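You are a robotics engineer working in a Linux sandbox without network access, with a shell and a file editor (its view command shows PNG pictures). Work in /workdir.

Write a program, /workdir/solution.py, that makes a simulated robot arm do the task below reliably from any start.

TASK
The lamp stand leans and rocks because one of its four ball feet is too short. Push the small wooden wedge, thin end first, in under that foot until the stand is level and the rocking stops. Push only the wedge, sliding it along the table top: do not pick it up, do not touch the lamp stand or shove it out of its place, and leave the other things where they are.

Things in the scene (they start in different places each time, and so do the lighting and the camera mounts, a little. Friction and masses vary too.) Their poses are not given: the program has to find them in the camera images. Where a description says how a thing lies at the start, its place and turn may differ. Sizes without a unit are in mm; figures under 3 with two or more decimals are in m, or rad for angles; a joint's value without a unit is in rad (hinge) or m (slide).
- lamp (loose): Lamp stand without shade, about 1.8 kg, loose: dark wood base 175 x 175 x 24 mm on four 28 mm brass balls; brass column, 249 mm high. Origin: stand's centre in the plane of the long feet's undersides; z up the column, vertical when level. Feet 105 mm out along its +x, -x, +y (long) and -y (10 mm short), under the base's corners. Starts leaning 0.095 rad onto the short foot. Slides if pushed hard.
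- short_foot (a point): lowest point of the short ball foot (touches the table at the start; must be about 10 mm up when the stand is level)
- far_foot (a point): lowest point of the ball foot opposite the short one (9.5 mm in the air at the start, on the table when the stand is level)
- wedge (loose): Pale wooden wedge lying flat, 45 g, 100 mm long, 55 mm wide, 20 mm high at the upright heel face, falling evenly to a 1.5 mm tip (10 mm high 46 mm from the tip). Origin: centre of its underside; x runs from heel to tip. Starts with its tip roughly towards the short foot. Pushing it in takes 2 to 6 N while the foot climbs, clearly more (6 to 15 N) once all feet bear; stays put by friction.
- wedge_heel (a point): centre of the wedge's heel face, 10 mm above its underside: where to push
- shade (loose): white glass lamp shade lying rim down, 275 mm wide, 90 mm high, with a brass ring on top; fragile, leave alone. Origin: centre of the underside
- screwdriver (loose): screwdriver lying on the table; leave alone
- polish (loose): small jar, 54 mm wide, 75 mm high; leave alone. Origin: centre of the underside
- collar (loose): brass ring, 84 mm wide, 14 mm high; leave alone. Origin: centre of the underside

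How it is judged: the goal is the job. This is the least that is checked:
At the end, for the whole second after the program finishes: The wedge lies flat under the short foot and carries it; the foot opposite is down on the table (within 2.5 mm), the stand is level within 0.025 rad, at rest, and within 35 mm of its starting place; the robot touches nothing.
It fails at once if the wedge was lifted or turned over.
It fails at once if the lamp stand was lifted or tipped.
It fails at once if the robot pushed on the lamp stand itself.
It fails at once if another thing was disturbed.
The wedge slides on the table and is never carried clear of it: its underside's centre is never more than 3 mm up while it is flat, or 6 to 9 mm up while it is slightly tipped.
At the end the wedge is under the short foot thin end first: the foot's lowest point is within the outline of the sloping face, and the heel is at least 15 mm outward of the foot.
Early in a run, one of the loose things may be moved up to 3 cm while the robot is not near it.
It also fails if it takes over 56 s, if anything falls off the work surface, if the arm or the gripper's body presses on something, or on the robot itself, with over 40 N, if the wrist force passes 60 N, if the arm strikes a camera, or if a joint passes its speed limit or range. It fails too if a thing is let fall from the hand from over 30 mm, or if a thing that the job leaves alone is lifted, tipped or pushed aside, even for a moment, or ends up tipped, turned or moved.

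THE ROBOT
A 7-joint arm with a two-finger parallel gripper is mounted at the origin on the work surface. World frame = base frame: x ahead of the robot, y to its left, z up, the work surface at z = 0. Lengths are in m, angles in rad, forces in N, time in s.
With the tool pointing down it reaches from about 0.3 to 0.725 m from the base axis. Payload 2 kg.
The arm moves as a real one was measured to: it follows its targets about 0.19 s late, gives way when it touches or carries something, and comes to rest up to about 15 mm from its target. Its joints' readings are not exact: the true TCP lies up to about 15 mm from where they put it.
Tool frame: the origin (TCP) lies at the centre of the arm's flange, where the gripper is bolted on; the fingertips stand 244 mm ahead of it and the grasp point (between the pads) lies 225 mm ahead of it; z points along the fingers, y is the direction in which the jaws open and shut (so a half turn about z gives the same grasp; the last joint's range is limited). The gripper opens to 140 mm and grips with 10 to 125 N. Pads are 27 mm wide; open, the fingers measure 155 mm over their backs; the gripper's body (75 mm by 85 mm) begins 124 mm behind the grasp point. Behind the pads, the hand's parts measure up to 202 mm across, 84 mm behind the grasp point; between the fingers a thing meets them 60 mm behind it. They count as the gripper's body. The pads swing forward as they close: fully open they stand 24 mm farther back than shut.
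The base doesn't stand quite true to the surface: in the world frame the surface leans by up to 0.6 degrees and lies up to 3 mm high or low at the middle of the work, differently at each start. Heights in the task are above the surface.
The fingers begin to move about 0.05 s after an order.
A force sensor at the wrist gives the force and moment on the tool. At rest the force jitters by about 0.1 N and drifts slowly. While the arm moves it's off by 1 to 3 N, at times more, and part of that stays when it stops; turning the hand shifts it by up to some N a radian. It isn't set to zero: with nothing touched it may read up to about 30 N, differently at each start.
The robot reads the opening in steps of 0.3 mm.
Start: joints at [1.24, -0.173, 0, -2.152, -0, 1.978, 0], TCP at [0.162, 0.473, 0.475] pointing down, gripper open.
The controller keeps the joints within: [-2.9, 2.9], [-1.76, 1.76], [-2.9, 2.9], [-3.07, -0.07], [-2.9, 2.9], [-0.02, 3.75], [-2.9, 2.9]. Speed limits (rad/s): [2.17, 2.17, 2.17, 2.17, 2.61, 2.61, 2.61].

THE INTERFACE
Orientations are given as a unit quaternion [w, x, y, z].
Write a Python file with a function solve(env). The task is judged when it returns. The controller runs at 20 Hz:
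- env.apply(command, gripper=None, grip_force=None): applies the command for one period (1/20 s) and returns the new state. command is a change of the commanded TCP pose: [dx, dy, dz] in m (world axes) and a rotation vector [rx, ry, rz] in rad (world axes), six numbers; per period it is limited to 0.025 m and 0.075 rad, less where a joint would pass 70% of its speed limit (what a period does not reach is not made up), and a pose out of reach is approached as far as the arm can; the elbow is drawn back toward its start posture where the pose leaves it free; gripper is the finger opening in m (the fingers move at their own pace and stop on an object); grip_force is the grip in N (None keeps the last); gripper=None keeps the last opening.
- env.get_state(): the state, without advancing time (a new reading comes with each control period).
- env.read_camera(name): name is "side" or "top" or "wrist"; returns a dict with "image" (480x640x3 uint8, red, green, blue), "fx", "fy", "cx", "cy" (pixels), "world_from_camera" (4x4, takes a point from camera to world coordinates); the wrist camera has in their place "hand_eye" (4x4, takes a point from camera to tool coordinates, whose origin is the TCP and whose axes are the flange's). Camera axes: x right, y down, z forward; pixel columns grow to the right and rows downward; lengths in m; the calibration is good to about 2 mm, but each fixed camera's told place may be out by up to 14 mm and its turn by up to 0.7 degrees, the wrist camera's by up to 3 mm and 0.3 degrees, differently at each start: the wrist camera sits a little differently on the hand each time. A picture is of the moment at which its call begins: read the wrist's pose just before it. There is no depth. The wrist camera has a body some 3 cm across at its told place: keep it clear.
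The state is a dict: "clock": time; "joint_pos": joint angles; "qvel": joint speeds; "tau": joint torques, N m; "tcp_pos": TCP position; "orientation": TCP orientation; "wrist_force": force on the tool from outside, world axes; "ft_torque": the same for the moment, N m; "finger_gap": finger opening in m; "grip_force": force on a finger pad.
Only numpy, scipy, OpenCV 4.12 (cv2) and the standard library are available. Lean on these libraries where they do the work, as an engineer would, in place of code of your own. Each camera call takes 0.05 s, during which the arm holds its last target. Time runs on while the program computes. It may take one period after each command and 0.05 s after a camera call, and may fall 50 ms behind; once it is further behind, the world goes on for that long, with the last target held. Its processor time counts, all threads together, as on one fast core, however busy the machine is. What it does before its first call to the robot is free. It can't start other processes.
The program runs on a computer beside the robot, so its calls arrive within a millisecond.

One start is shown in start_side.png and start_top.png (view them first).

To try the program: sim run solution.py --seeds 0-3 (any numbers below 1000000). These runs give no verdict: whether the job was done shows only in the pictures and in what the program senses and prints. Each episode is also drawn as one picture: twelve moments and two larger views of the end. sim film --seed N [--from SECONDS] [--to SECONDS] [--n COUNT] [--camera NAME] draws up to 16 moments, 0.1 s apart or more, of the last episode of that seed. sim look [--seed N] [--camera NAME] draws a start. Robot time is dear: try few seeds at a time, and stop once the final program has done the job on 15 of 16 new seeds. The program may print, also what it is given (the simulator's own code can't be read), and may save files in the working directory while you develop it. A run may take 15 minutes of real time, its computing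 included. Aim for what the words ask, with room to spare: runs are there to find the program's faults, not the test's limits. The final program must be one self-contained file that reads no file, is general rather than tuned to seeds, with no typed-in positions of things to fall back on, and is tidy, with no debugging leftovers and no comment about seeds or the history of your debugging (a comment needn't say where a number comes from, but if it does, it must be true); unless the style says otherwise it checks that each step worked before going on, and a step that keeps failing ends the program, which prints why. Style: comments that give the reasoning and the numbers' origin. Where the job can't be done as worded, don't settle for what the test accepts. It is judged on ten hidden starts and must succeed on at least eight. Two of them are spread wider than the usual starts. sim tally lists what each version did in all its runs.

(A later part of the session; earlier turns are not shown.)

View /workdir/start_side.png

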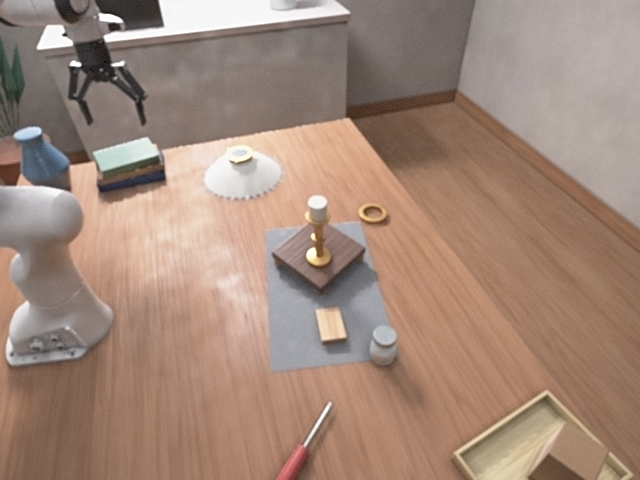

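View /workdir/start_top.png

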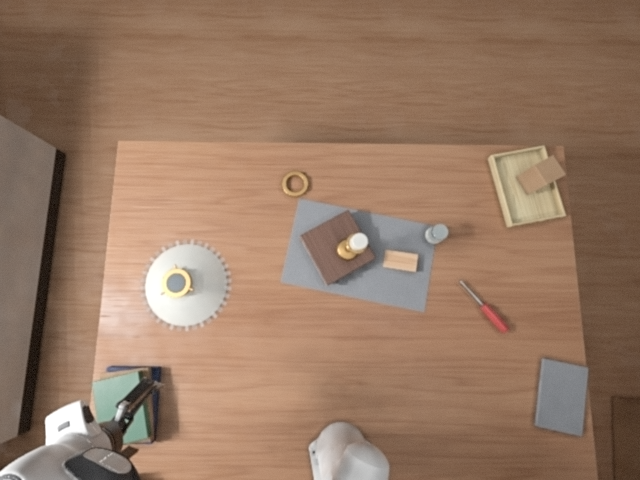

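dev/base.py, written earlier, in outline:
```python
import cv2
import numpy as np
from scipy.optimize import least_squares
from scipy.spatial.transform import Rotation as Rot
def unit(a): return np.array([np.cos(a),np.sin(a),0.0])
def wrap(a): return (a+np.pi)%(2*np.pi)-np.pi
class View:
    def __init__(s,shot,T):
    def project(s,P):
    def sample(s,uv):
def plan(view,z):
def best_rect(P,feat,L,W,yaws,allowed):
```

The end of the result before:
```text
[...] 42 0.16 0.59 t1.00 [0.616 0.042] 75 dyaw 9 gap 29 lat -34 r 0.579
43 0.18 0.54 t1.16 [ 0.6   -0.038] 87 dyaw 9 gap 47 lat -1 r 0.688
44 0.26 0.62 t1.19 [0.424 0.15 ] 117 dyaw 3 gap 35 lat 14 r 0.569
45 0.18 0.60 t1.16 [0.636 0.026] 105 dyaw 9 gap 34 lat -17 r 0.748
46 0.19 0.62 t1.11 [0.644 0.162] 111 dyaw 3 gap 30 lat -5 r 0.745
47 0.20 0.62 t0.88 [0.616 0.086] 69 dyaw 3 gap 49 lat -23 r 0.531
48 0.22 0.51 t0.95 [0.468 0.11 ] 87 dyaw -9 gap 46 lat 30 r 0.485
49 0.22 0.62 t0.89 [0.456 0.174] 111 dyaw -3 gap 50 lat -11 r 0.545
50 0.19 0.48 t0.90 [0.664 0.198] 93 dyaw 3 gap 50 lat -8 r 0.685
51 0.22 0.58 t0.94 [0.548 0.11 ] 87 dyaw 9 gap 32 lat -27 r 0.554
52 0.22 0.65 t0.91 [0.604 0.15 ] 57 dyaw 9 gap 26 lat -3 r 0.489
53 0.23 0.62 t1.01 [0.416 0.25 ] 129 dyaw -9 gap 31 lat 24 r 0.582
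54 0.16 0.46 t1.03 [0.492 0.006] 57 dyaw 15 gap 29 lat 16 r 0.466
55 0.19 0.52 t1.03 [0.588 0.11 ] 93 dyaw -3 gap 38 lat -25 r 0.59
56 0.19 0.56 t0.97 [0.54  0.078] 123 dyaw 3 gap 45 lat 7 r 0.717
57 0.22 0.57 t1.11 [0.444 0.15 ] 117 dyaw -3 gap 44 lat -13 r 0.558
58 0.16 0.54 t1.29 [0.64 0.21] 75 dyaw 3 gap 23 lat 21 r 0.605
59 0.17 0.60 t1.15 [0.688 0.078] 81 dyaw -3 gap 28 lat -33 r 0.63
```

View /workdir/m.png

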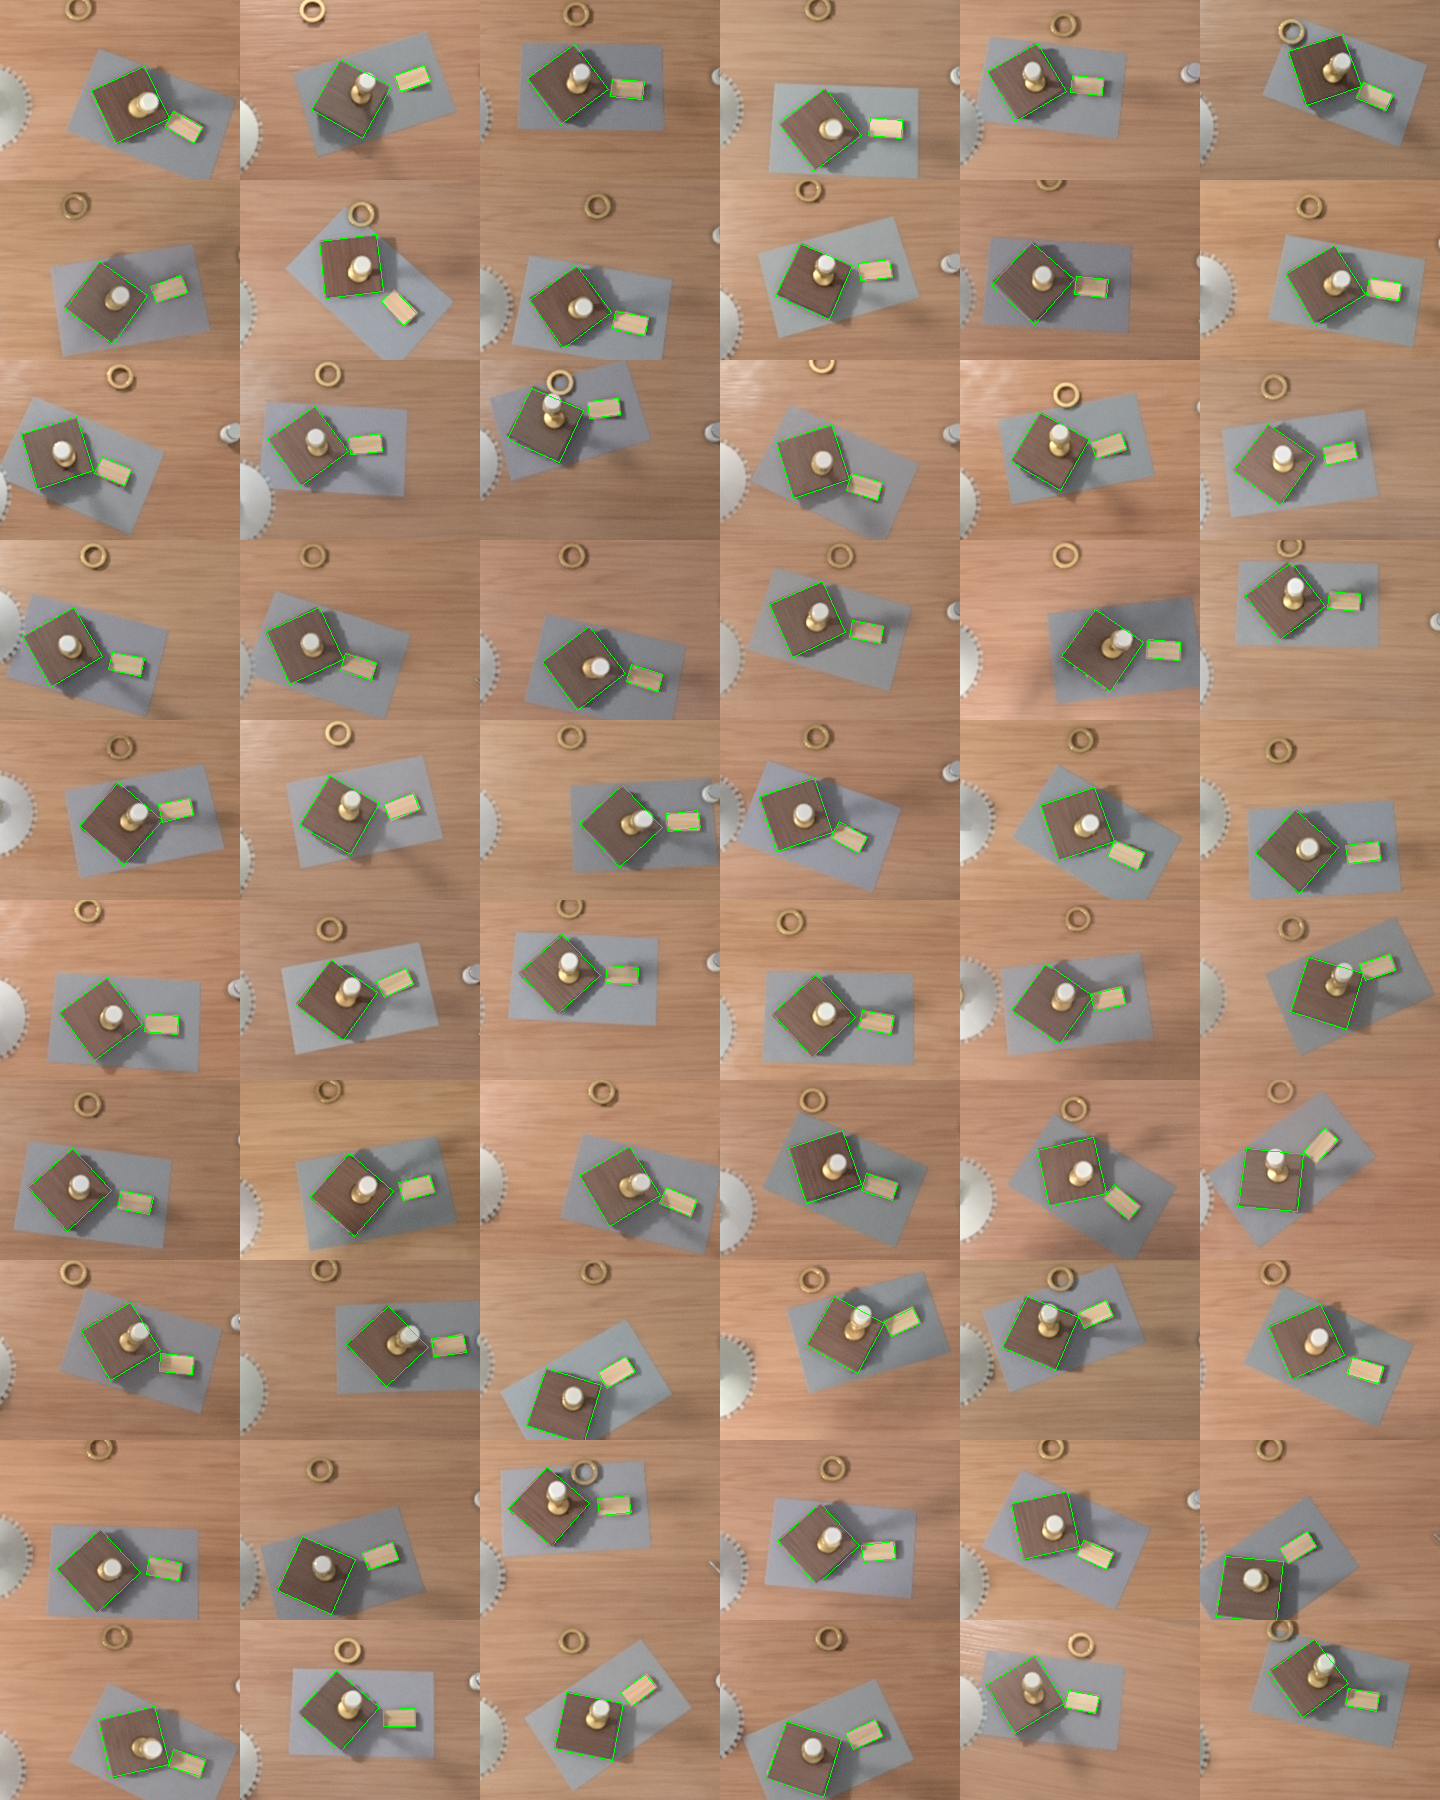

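```bash
cd /workdir; cat dev/base.py > dev/p1.py; cat >> dev/p1.py <<'E'
import pickle
def hand(yaw,lean=0):
    return Rot.from_euler('ZY',[yaw,np.pi-lean])
def solve(env):
    log=[];shots=[]
    c=env.read_camera('top'); (s1,l,a),(s2,w,b)=coarse(View(c,c['world_from_camera']))
    st=env.get_state(); print(st['clock'],l,a,w,b)
    R=Rot.from_quat(st['orientation'],scalar_first=True); cur=[st['tcp_pos']+R.apply(TIP),R]
    def step(p,R):
        d=(p-R.apply(TIP))-(cur[0]-cur[1].apply(TIP)); r=(R*cur[1].inv()).as_rotvec()
        s=env.apply(np.r_[d,r],gripper=0.028); cur[:]=p,R; log.append((s,p,R.as_quat()))
    def move(p,R,T,hold=10,smooth=True):
        p0,R0=cur; rv=(R*R0.inv()).as_rotvec(); n=int(T/DT)
        for i in range(1,n+1):
            u=i/n
            if smooth:u=u*u*(3-2*u)
            step(p0+u*(p-p0),Rot.from_rotvec(rv*u)*R0)
        for i in range(hold): step(p,R)
    def snap():
        s=env.get_state(); shots.append((s,{n:env.read_camera(n) for n in('wrist','top','side')}))
    Z=np.array([0,0,1.]); w=w*[1,1,0]; h=w-0.085*unit(b)
    snap()
    move(np.array([.42,.15,.37]),hand(np.radians(170)),1.8,0)
    hh=h*min(1,.58/np.linalg.norm(h))
    move(hh+.36*Z,hand(b),1.8);snap()
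    move(h+.2*Z,hand(b),1.2);snap()
    move(h+.12*Z,hand(b),1.);snap()
    move(h+.12*Z,hand(b,.25),1.);snap()
    move(h+.05*Z,hand(b,.2),1.);snap()
    move(h+.05*Z,hand(b),1.);snap()
    move(h+.05*Z+.03*unit(b),hand(b),2.,10,False);snap()
    move(h+.05*Z+.03*unit(b)+.02*unit(b+1.57),hand(b+.2),2.,10,False);snap()
    move(h+.05*Z,hand(b),2.,10,False);snap()
    pickle.dump((log,shots,(l,a,w,b)),open(f'dev/p1_{l[0]:.3f}.pkl','wb'))
E
sim run dev/p1.py --seeds 3; sim run dev/p1.py --seeds 45; ls dev
```

```text
seed 3: ran (22.35 s, 0.25 s of it while the program computed)
  peaks (forces smoothed over 0.04 s; joint_speed as a share of its limit): {'wrist_N': 1.37, 'joint_speed': 0.25}
  printed:
    0.3 [0.444 0.122 0.05 ] 1.5184364492350668 [ 0.452 -0.082  0.01 ] 1.4660765716752369
seed 3 drawn, picture: /workdir/pics/film_2_3.png
1 run
seed 45: ran (22.32 s, 0.23 s of it while the program computed)
  peaks (forces smoothed over 0.04 s; joint_speed as a share of its limit): {'wrist_N': 1.56, 'joint_speed': 0.52}
  printed:
    0.275 [0.636 0.042 0.05 ] 1.832595714594046 [ 0.684 -0.142  0.01 ] 1.9896753472735358
seed 45 drawn, picture: /workdir/pics/film_3_45.png
1 run
base.py
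p0.pkl
p0.py
p1.py
p1_0.444.pkl
p1_0.636.pkl
t1.py
top
```

```bash
cd /workdir/dev; cat > t2.py <<'E'
from base import *
import pickle
np.set_printoptions(precision=1,suppress=True,linewidth=200)
out=[]
for f in('p1_0.444.pkl','p1_0.636.pkl'):
    log,shots,g=pickle.load(open(f,'rb'))
    out+=[shots[i][1]['wrist']['image'][...,::-1] for i in (1,2,3,4,5,7)]
    for i,(s,p,q) in enumerate(log):
        if i%8==0 or (i>235 and i%4==0):
            R=Rot.from_quat(s['orientation'],scalar_first=True)
            print(round(s['clock'],2),p*1e3,'err',(s['tcp_pos']+R.apply(TIP)-p)*1e3,np.degrees((R*Rot.from_quat(q).inv()).as_rotvec()),s['wrist_force'])
cv2.imwrite('../m.png',np.vstack([np.hstack(out[i:i+3]) for i in range(0,12,3)]))
E
python3 t2.py; python3 -c "import matplotlib"
```

View /workdir/m.png

```text
0.5 [163.3 472.6 232.2] err [-0.6  0.7 -0.3] [-0.  -0.   0.2] [ 6.5 -0.   0.5]
0.9 [202.9 422.8 253.4] err [-21.9  41.  -17. ] [0.3 0.1 8.4] [ 6.4  2.5 -1.2]
1.3 [280.7 325.1 295.2] err [-29.8  59.  -21.5] [ 0.4  0.6 13. ] [ 6.5 -0.9  0.1]
1.7 [362.6 222.1 339.2] err [-30.   49.3 -23.2] [ 1.   0.1 12.7] [ 8.  -0.7  2.7]
2.1 [414.9 156.4 367.3] err [-18.5  25.  -12.1] [ 1.7 -0.8  7.4] [ 5.2 -1.9  1.3]
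2.5 [421.2 133.4 369.5] err [ 2.2 15.5 -2.9] [ 1.  -0.9  5. ] [ 6.7 -1.3  0.1]
2.9 [426.9  56.  367. ] err [ 6.2 45.2 -1.6] [ 0.6 -0.4 12.1] [ 5.4 -0.3 -1.8]
3.3 [434.4 -47.5 363.8] err [ 7.2 49.5  1.3] [ 0.5 -0.4 14.4] [ 7.4 -1.8 -0.1]
3.7 [ 440.8 -135.3  361. ] err [-7.9 38.5 -0.7] [ 0.9  0.1 11.5] [ 6.8 -1.3  0.2]
4.1 [ 443.1 -166.5  360. ] err [-9.2  6.4 -2.9] [0.1 0.6 3.3] [ 5.9 -2.1  0.8]
4.5 [ 443.1 -166.5  360. ] err [-7.2 -1.7 -3.1] [-0.5  0.9  1.2] [ 5.3 -1.1  0.5]
5.05 [ 443.1 -166.5  324.6] err [-4.5 -2.8 28.1] [-0.7  0.8  0.7] [ 6.1 -1.6  1. ]
5.45 [ 443.1 -166.5  244.6] err [ 1.  -4.6 39.6] [-0.8  0.9  0.5] [ 6.8 -1.5  1.2]
5.85 [ 443.1 -166.5  200. ] err [-2.  -3.1 11.7] [-0.7  1.2  0.2] [ 5.4 -1.3 -0.6]
6.25 [ 443.1 -166.5  200. ] err [-3.6 -2.4 -0.2] [-0.6  1.3 -0.1] [ 5.6 -0.9  0.7]
6.8 [ 443.1 -166.5  182.7] err [-2.6 -2.4 16. ] [-0.7  1.1 -0.2] [ 5.9 -1.2  0.8]
7.2 [ 443.1 -166.5  137.3] err [-2.1 -2.  24.3] [-0.7  0.8 -0.2] [ 5.9 -1.5 -0. ]
7.6 [ 443.1 -166.5  120. ] err [-3.5 -1.6  3.2] [-0.6  1.1 -0.2] [ 5.7 -1.5  0.1]
8.0 [ 443.1 -166.5  120. ] err [-3.4 -1.7  0.7] [-0.6  1.2 -0.2] [ 6.  -1.   0.5]
8.55 [ 443.1 -166.5  120. ] err [-2.5  0.9  0.7] [-3.8  1.1 -0.1] [ 6.2 -0.9  0. ]
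8.95 [ 443.1 -166.5  120. ] err [-2.8 -1.6 -1.5] [-4.6  0.1 -0.4] [ 6.  -1.2  0.3]
9.35 [ 443.1 -166.5  120. ] err [-1.6 -4.1 -2.7] [-1.7 -0.1 -0.4] [ 5.2 -1.2  0.1]
9.9 [ 443.1 -166.5  118. ] err [-0.7 -3.5 -0.9] [-1.4 -0.2 -0.3] [ 5.6 -1.2  0.4]
10.3 [ 443.1 -166.5   85. ] err [-3.1 -0.7 22.1] [ 0.2  0.6 -0.1] [ 5.3 -2.   1.3]
10.7 [ 443.1 -166.5   52. ] err [-2.6  0.1 14.4] [0.2 1.  0.1] [ 6.2 -1.3 -0.5]
11.1 [ 443.1 -166.5   50. ] err [-3.3  0.4  0.9] [-0.1  1.3  0.1] [ 6.1 -1.2  0.1]
11.65 [ 443.1 -166.5   50. ] err [-2.8  0.1  1. ] [1.  1.  0.1] [ 5.9 -1.5 -0.1]
12.05 [ 443.1 -166.5   50. ] err [ 3.2  0.  -3.2] [4.3 0.2 0.5] [ 5.6 -1.7 -0.3]
12.45 [ 443.1 -166.5   50. ] err [ 3.2  1.7 -3.9] [2.4 0.7 0.6] [ 6.1 -1.1  0.2]
12.85 [ 443.1 -166.5   50. ] err [ 1.9  1.9 -3.1] [1.2 0.8 0.5] [ 5.6 -1.4  0. ]
13.2 [ 443.3 -165.    50. ] err [ 1.7  0.3 -3.1] [1.2 0.8 0.5] [ 5.6 -1.1  0.2]
13.4 [ 443.6 -162.1   50. ] err [ 1.3 -2.3 -3.2] [1.2 0.8 0.4] [ 5.6 -1.4  0.2]
13.6 [ 443.9 -159.1   50. ] err [ 1.2 -2.6 -3.4] [1.2 0.8 0.4] [ 5.8 -1.3 -0.9]
13.8 [ 444.2 -156.1   50. ] err [ 1.3 -2.3 -3.3] [1.2 0.9 0.5] [ 5.2 -1.4  0.8]
14.0 [ 444.5 -153.1   50. ] err [ 1.3 -2.2 -3.3] [1.2 0.9 0.5] [ 5.4 -0.8  0.6]
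14.2 [ 444.8 -150.1   50. ] err [ 1.3 -2.3 -3.3] [1.2 0.9 0.5] [ 5.6 -0.8 -0.2]
14.4 [ 445.2 -147.1   50. ] err [ 1.3 -2.3 -3.3] [1.2 0.9 0.5] [ 5.8 -1.5  0.1]
14.6 [ 445.5 -144.2   50. ] err [ 1.2 -2.3 -3.3] [1.2 0.9 0.5] [ 5.3 -1.4  0.1]
14.8 [ 445.8 -141.2   50. ] err [ 1.2 -2.3 -3.3] [1.2 0.9 0.5] [ 5.5 -1.5  0.1]
15.0 [ 446.1 -138.2   50. ] err [ 1.2 -2.3 -3.3] [1.2 0.9 0.5] [ 5.4 -1.1 -0. ]
15.2 [ 446.3 -136.7   50. ] err [ 1.3 -0.8 -3.3] [1.2 0.9 0.5] [ 5.9 -1.4  0.5]
15.4 [ 446.3 -136.7   50. ] err [ 1.5  0.7 -3.2] [1.2 0.9 0.5] [ 5.7 -1.1  0.3]
15.6 [ 446.3 -136.7   50. ] err [ 1.5  0.7 -3.2] [1.2 0.9 0.5] [ 5.9 -1.   0.2]
15.95 [ 444.3 -136.5   50. ] err [ 3.2  0.6 -3.3] [ 1.1  0.9 -0.6] [ 6.  -1.4  0.4]
16.15 [ 442.3 -136.3   50. ] err [ 3.8  0.9 -3.5] [ 1.   1.  -1.6] [ 5.8 -1.3  0.1]
16.35 [ 440.3 -136.1   50. ] err [ 3.9  1.4 -3.5] [ 1.  1. -2.] [ 5.9 -1.4  0.1]
16.55 [ 438.3 -135.9   50. ] err [ 4.   1.8 -3.4] [ 0.9  1.  -2. ] [ 5.9 -1.4  0. ]
16.75 [ 436.3 -135.6   50. ] err [ 4.1  2.1 -3.4] [ 0.9  1.  -2. ] [ 5.9 -1.6 -0. ]
16.95 [ 434.3 -135.4   50. ] err [ 4.2  2.4 -3.4] [ 0.9  1.  -2. ] [ 5.4 -0.6  0.6]
17.15 [ 432.3 -135.2   50. ] err [ 4.3  2.7 -3.4] [ 0.9  1.1 -2. ] [ 6.3 -0.7  0.2]
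17.35 [ 430.3 -135.    50. ] err [ 4.3  2.8 -3.4] [ 0.9  1.1 -2. ] [ 6.1 -1.2  0.5]
17.55 [ 428.4 -134.8   50. ] err [ 4.2  2.6 -3.4] [ 0.9  1.1 -2. ] [ 5.6 -1.3  0.1]
17.75 [ 426.4 -134.6   50. ] err [ 4.2  2.5 -3.4] [ 0.9  1.1 -2. ] [ 6.4 -1.4  0.4]
17.95 [ 426.4 -134.6   50. ] err [ 2.4  2.5 -3.3] [ 0.9  1.  -1.1] [ 5.8 -0.9  0.3]
18.15 [ 426.4 -134.6   50. ] err [ 2.   2.6 -3.1] [ 0.9  1.  -0.9] [ 6.2 -1.4  0.6]
18.5 [ 427.2 -136.2   50. ] err [ 1.2  4.2 -3. ] [ 0.9  1.  -0.3] [ 6.2 -1.2  0.4]
18.7 [ 428.9 -139.4   50. ] err [-0.5  5.9 -2.9] [0.9 0.9 0.7] [ 5.6 -0.4 -0.2]
18.9 [ 430.6 -142.6   50. ] err [-2.5  6.3 -2.8] [0.9 0.8 1.4] [ 6.3 -1.1  0.4]
19.1 [ 432.2 -145.8   50. ] err [-4.3  7.2 -2.7] [0.9 0.7 1.8] [ 5.9 -1.2 -0. ]
19.3 [ 433.9 -149.    50. ] err [-5.3  8.4 -1.9] [0.9 0.6 1.9] [ 6.1 -1.1  0.4]
19.5 [ 435.6 -152.2   50. ] err [-5.2  9.1 -0.3] [0.8 0.4 1.9] [ 6.1 -1.8 -0.2]
19.7 [ 437.3 -155.4   50. ] err [-5.3  9.5  1.1] [0.7 0.2 1.9] [ 6.8 -0.8  0.5]
19.9 [ 438.9 -158.5   50. ] err [-5.3  9.5  1.5] [0.7 0.1 1.9] [ 5.9 -0.7  0.8]
20.1 [ 440.6 -161.7   50. ] err [-5.1  9.5  1.3] [0.7 0.  1.9] [ 5.8 -1.5 -0.4]
20.3 [ 442.3 -164.9   50. ] err [-4.8  9.4  1.1] [ 0.7 -0.   1.9] [ 5.3 -0.5 -0.4]
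20.5 [ 443.1 -166.5   50. ] err [-3.6  7.7  1.1] [ 0.6 -0.1  1.4] [ 5.5 -1.1  0.4]
20.7 [ 443.1 -166.5   50. ] err [-2.5  6.   0.7] [ 0.6 -0.1  0.9] [ 5.5 -1.4  0.3]
20.9 [ 443.1 -166.5   50. ] err [-2.4  5.9  0.5] [ 0.6 -0.1  0.8] [ 5.8 -1.3  0. ]
0.47 [163.3 472.6 232.2] err [-0.6  0.7 -0.3] [-0.   0.   0.2] [  7.  -11.6  -9.1]
0.88 [202.9 422.8 253.4] err [-21.8  41.  -17. ] [0.3 0.1 8.4] [  7.5 -10.7 -11. ]
1.27 [280.6 325.1 295.2] err [-29.7  58.9 -21.5] [ 0.4  0.6 13. ] [  8.  -10.8  -6.6]
1.68 [362.6 222.1 339.2] err [-30.   49.3 -23.2] [ 1.   0.1 12.7] [  8.4 -14.8 -10.5]
2.08 [414.9 156.4 367.3] err [-18.4  25.  -12.1] [ 1.7 -0.8  7.4] [  6.  -12.9  -7.8]
2.48 [427.1 133.2 369.5] err [-3.  15.6 -2.8] [ 1.1 -0.9  3.7] [  6.5 -12.8  -9. ]
2.88 [460.   55.1 367. ] err [-16.2  44.9  -2.2] [ 0.7 -0.8  8.3] [  5.3 -11.4  -9.3]
3.27 [504.  -49.3 363.8] err [-25.2  47.7  -1.2] [ 0.5 -0.5  9.8] [  6.6 -11.8  -9.9]
3.67 [ 541.4 -138.   361. ] err [-24.2  32.5  -1.3] [-0.6 -0.3  7.9] [  7.4 -12.   -7.6]
4.08 [ 554.7 -169.5  360. ] err [-5.   0.6 -4.1] [-1.  -0.8  2.5] [  5.9 -13.6  -8.3]
4.47 [ 554.7 -169.5  360. ] err [ 1.7 -4.4 -3.6] [-1.1 -0.6  1.1] [  5.1 -12.9  -9.2]
5.03 [ 591.  -180.6  324.6] err [-31.7   6.4  25.9] [-0.8 -0.2  0.9] [  5.1 -13.   -8.7]
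5.42 [ 672.9 -205.7  244.6] err [-53.4  15.7  40. ] [-0.6  0.5 -0.3] [  3.9 -11.6  -8.4]
5.83 [ 718.6 -219.7  200. ] err [-25.9   5.3   9.5] [-1.   0.8 -0.4] [  6.6 -13.9  -9.4]
6.22 [ 718.6 -219.7  200. ] err [-0.2 -2.  -4.4] [-0.9 -0.3 -0.1] [  5.7 -12.7  -9. ]
6.78 [ 718.6 -219.7  182.7] err [ 2.   1.9 14.7] [ 0.  -0.7  0.1] [  4.7 -12.5  -8.6]
7.17 [ 718.6 -219.7  137.3] err [-0.1  2.4 23.5] [0.4 0.2 0.1] [  4.2 -13.4  -8.6]
7.58 [ 718.6 -219.7  120. ] err [-1.6  3.   2.3] [0.5 0.6 0.3] [  5.6 -12.2  -9.9]
7.97 [ 718.6 -219.7  120. ] err [-1.7  3.   0.1] [0.6 0.6 0.5] [  5.3 -12.5  -9.3]
8.53 [ 718.6 -219.7  120. ] err [-2.7  2.4  0.3] [-3.3 -1.3  0.4] [  5.5 -12.2  -8.3]
8.93 [ 718.6 -219.7  120. ] err [-16.2   0.8   3.3] [-4.8  0.3 -0.3] [  4.6 -14.   -9.4]
9.32 [ 718.6 -219.7  120. ] err [-9.1  1.9 -4.8] [-2.4 -0.7 -0.5] [  5.2 -12.9  -9.2]
9.88 [ 718.6 -219.7  118. ] err [-5.3  6.2  0.1] [-1.5 -1.4 -0.3] [  5.3 -12.5  -9. ]
10.28 [ 718.6 -219.7   85. ] err [ 0.3  4.6 13. ] [-0.5 -1.4 -0.8] [  5.8 -13.9  -9.3]
10.68 [ 718.6 -219.7   52. ] err [0.5 7.7 6.4] [-0.  -1.2 -0.9] [  5.4 -13.7  -9.6]
11.07 [ 718.6 -219.7   50. ] err [-4.9  8.8 -4.8] [-0.2 -0.9 -0.8] [  5.4 -12.8  -9.1]
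11.62 [ 718.6 -219.7   50. ] err [-5.6  7.8 -3.1] [ 0.7 -0.5 -0.8] [  5.4 -13.   -9. ]
12.03 [ 718.6 -219.7   50. ] err [ 3.8  5.8 -5.7] [ 2.8 -0.5  0.3] [  6.1 -13.4  -9.5]
12.43 [ 718.6 -219.7   50. ] err [ 2.7  8.2 -3.9] [ 1.  -0.8  0.8] [  4.9 -12.3 -10. ]
12.82 [ 718.6 -219.7   50. ] err [-4.6  7.5 -2.5] [-0.1 -0.8  0.7] [  5.4 -12.8  -8.9]
13.18 [ 718.  -218.3   50. ] err [-4.8  5.5 -3. ] [-0.1 -0.7  0.6] [  5.2 -13.2  -9. ]
13.38 [ 716.7 -215.5   50. ] err [-3.8  4.  -3.2] [-0.1 -0.8  0.7] [  5.3 -13.   -8.6]
13.57 [ 715.5 -212.8   50. ] err [-3.3  4.1 -3.3] [-0.1 -0.8  0.8] [  5.6 -13.5  -9.2]
13.78 [ 714.3 -210.1   50. ] err [-3.2  4.2 -3.2] [-0.2 -0.7  0.8] [  5.1 -12.3  -8.9]
13.97 [ 713.1 -207.3   50. ] err [-3.3  4.  -3.2] [-0.2 -0.7  0.8] [  5.  -12.9  -9.1]
14.18 [ 711.9 -204.6   50. ] err [-3.3  3.9 -3.2] [-0.2 -0.7  0.8] [  4.5 -12.5  -9.3]
14.38 [ 710.6 -201.8   50. ] err [-3.4  3.8 -3.3] [-0.2 -0.7  0.8] [  4.7 -13.6  -8.8]
14.57 [ 709.4 -199.1   50. ] err [-3.4  3.8 -3.3] [-0.2 -0.7  0.8] [  4.8 -13.   -8.6]
14.78 [ 708.2 -196.4   50. ] err [-3.4  3.7 -3.3] [-0.2 -0.7  0.8] [  4.9 -13.   -9. ]
14.97 [ 707.  -193.6   50. ] err [-3.4  3.7 -3.3] [-0.3 -0.7  0.8] [  5.4 -12.8  -8.9]
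15.18 [ 706.4 -192.2   50. ] err [-4.1  5.  -3.3] [-0.3 -0.6  0.8] [  4.9 -12.8  -9.2]
15.38 [ 706.4 -192.2   50. ] err [-5.   6.4 -3.1] [-0.3 -0.6  0.8] [  5.2 -12.7  -8.8]
15.57 [ 706.4 -192.2   50. ] err [-5.4  6.  -3. ] [-0.3 -0.6  0.8] [  5.2 -13.1  -8.7]
15.93 [ 704.5 -193.1   50. ] err [-3.8  6.6 -3.1] [-0.3 -0.6 -0.4] [  5.4 -12.9  -8.8]
16.12 [ 702.7 -193.9   50. ] err [-2.8  7.7 -3.3] [-0.3 -0.6 -1.5] [  5.9 -12.9  -8.8]
16.32 [ 700.9 -194.7   50. ] err [-2.3  8.7 -3.3] [-0.3 -0.7 -1.8] [  5.6 -12.6  -8.1]
16.52 [ 699.1 -195.5   50. ] err [-2.   9.1 -3.2] [-0.4 -0.7 -1.9] [  5.8 -12.9  -8.9]
16.73 [ 697.2 -196.3   50. ] err [-1.8  9.4 -3.2] [-0.5 -0.7 -1.9] [  4.8 -13.2  -8.6]
16.93 [ 695.4 -197.1   50. ] err [-1.7  9.5 -3.2] [-0.5 -0.7 -1.9] [  5.3 -13.   -9.1]
17.12 [ 693.6 -197.9   50. ] err [-1.7  9.1 -3.2] [-0.5 -0.7 -1.9] [  5.4 -13.7  -9.1]
17.32 [ 691.7 -198.7   50. ] err [-1.7  8.8 -3.2] [-0.5 -0.7 -1.9] [  5.5 -13.3  -9.1]
17.52 [ 689.9 -199.6   50. ] err [-1.6  8.6 -3.2] [-0.5 -0.7 -1.9] [  5.4 -12.4  -8.9]
17.73 [ 688.1 -200.4   50. ] err [-1.6  8.5 -3.2] [-0.5 -0.7 -1.9] [  5.4 -13.   -9.2]
17.93 [ 688.1 -200.4   50. ] err [-3.2  7.6 -3.2] [-0.5 -0.7 -1. ] [  5.7 -13.1  -9.2]
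18.12 [ 688.1 -200.4   50. ] err [-3.8  7.7 -3. ] [-0.5 -0.7 -0.8] [  6.1 -13.1  -8.9]
18.48 [ 689.6 -201.3   50. ] err [-5.4  8.7 -3. ] [-0.5 -0.7 -0.2] [  5.6 -13.2  -9.2]
18.68 [ 692.7 -203.3   50. ] err [-8.5 10.3 -3. ] [-0.6 -0.7  1. ] [  5.8 -13.3  -9.1]
18.88 [ 695.7 -205.2   50. ] err [-12.2  10.2  -3. ] [-0.7 -0.7  1.8] [  5.4 -12.8  -9.3]
19.07 [ 698.8 -207.1   50. ] err [-14.5   9.6  -1.7] [-0.8 -0.8  2. ] [  5.6 -13.   -9.1]
19.27 [ 701.8 -209.    50. ] err [-15.1   9.1   0.9] [-1.  -1.1  2.1] [  5.4 -12.6  -9.2]
19.48 [ 704.9 -211.    50. ] err [-14.7   8.4   2. ] [-1.1 -1.4  2.1] [  5.4 -12.9  -9.9]
19.68 [ 707.9 -212.9   50. ] err [-13.7   7.4   1.3] [-1.3 -1.6  2.1] [  5.2 -12.9  -8.9]
19.88 [ 711.  -214.8   50. ] err [-12.3   6.4   0.7] [-1.5 -1.9  2.2] [  5.8 -12.6  -9.7]
20.07 [ 714.  -216.8   50. ] err [-12.    5.8   0.6] [-1.6 -2.   2.2] [  4.9 -12.7  -9. ]
20.27 [ 717.  -218.7   50. ] err [-12.3   5.4   0.7] [-1.6 -1.9  2.2] [  5.1 -12.   -9. ]
20.48 [ 718.6 -219.7   50. ] err [-11.    4.    0.8] [-1.7 -1.9  1.6] [  4.8 -12.8  -8.8]
20.68 [ 718.6 -219.7   50. ] err [-8.9  2.9  0.4] [-1.7 -1.9  1.2] [  5.4 -12.8  -9. ]
20.88 [ 718.6 -219.7   50. ] err [-8.5  2.8  0.1] [-1.7 -1.9  1.1] [  5.2 -12.8  -9.3]
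Traceback (most recent call last):
  File "<string>", line 1, in <module>
    import matplotlib
ModuleNotFoundError: No module named 'matplotlib'
```

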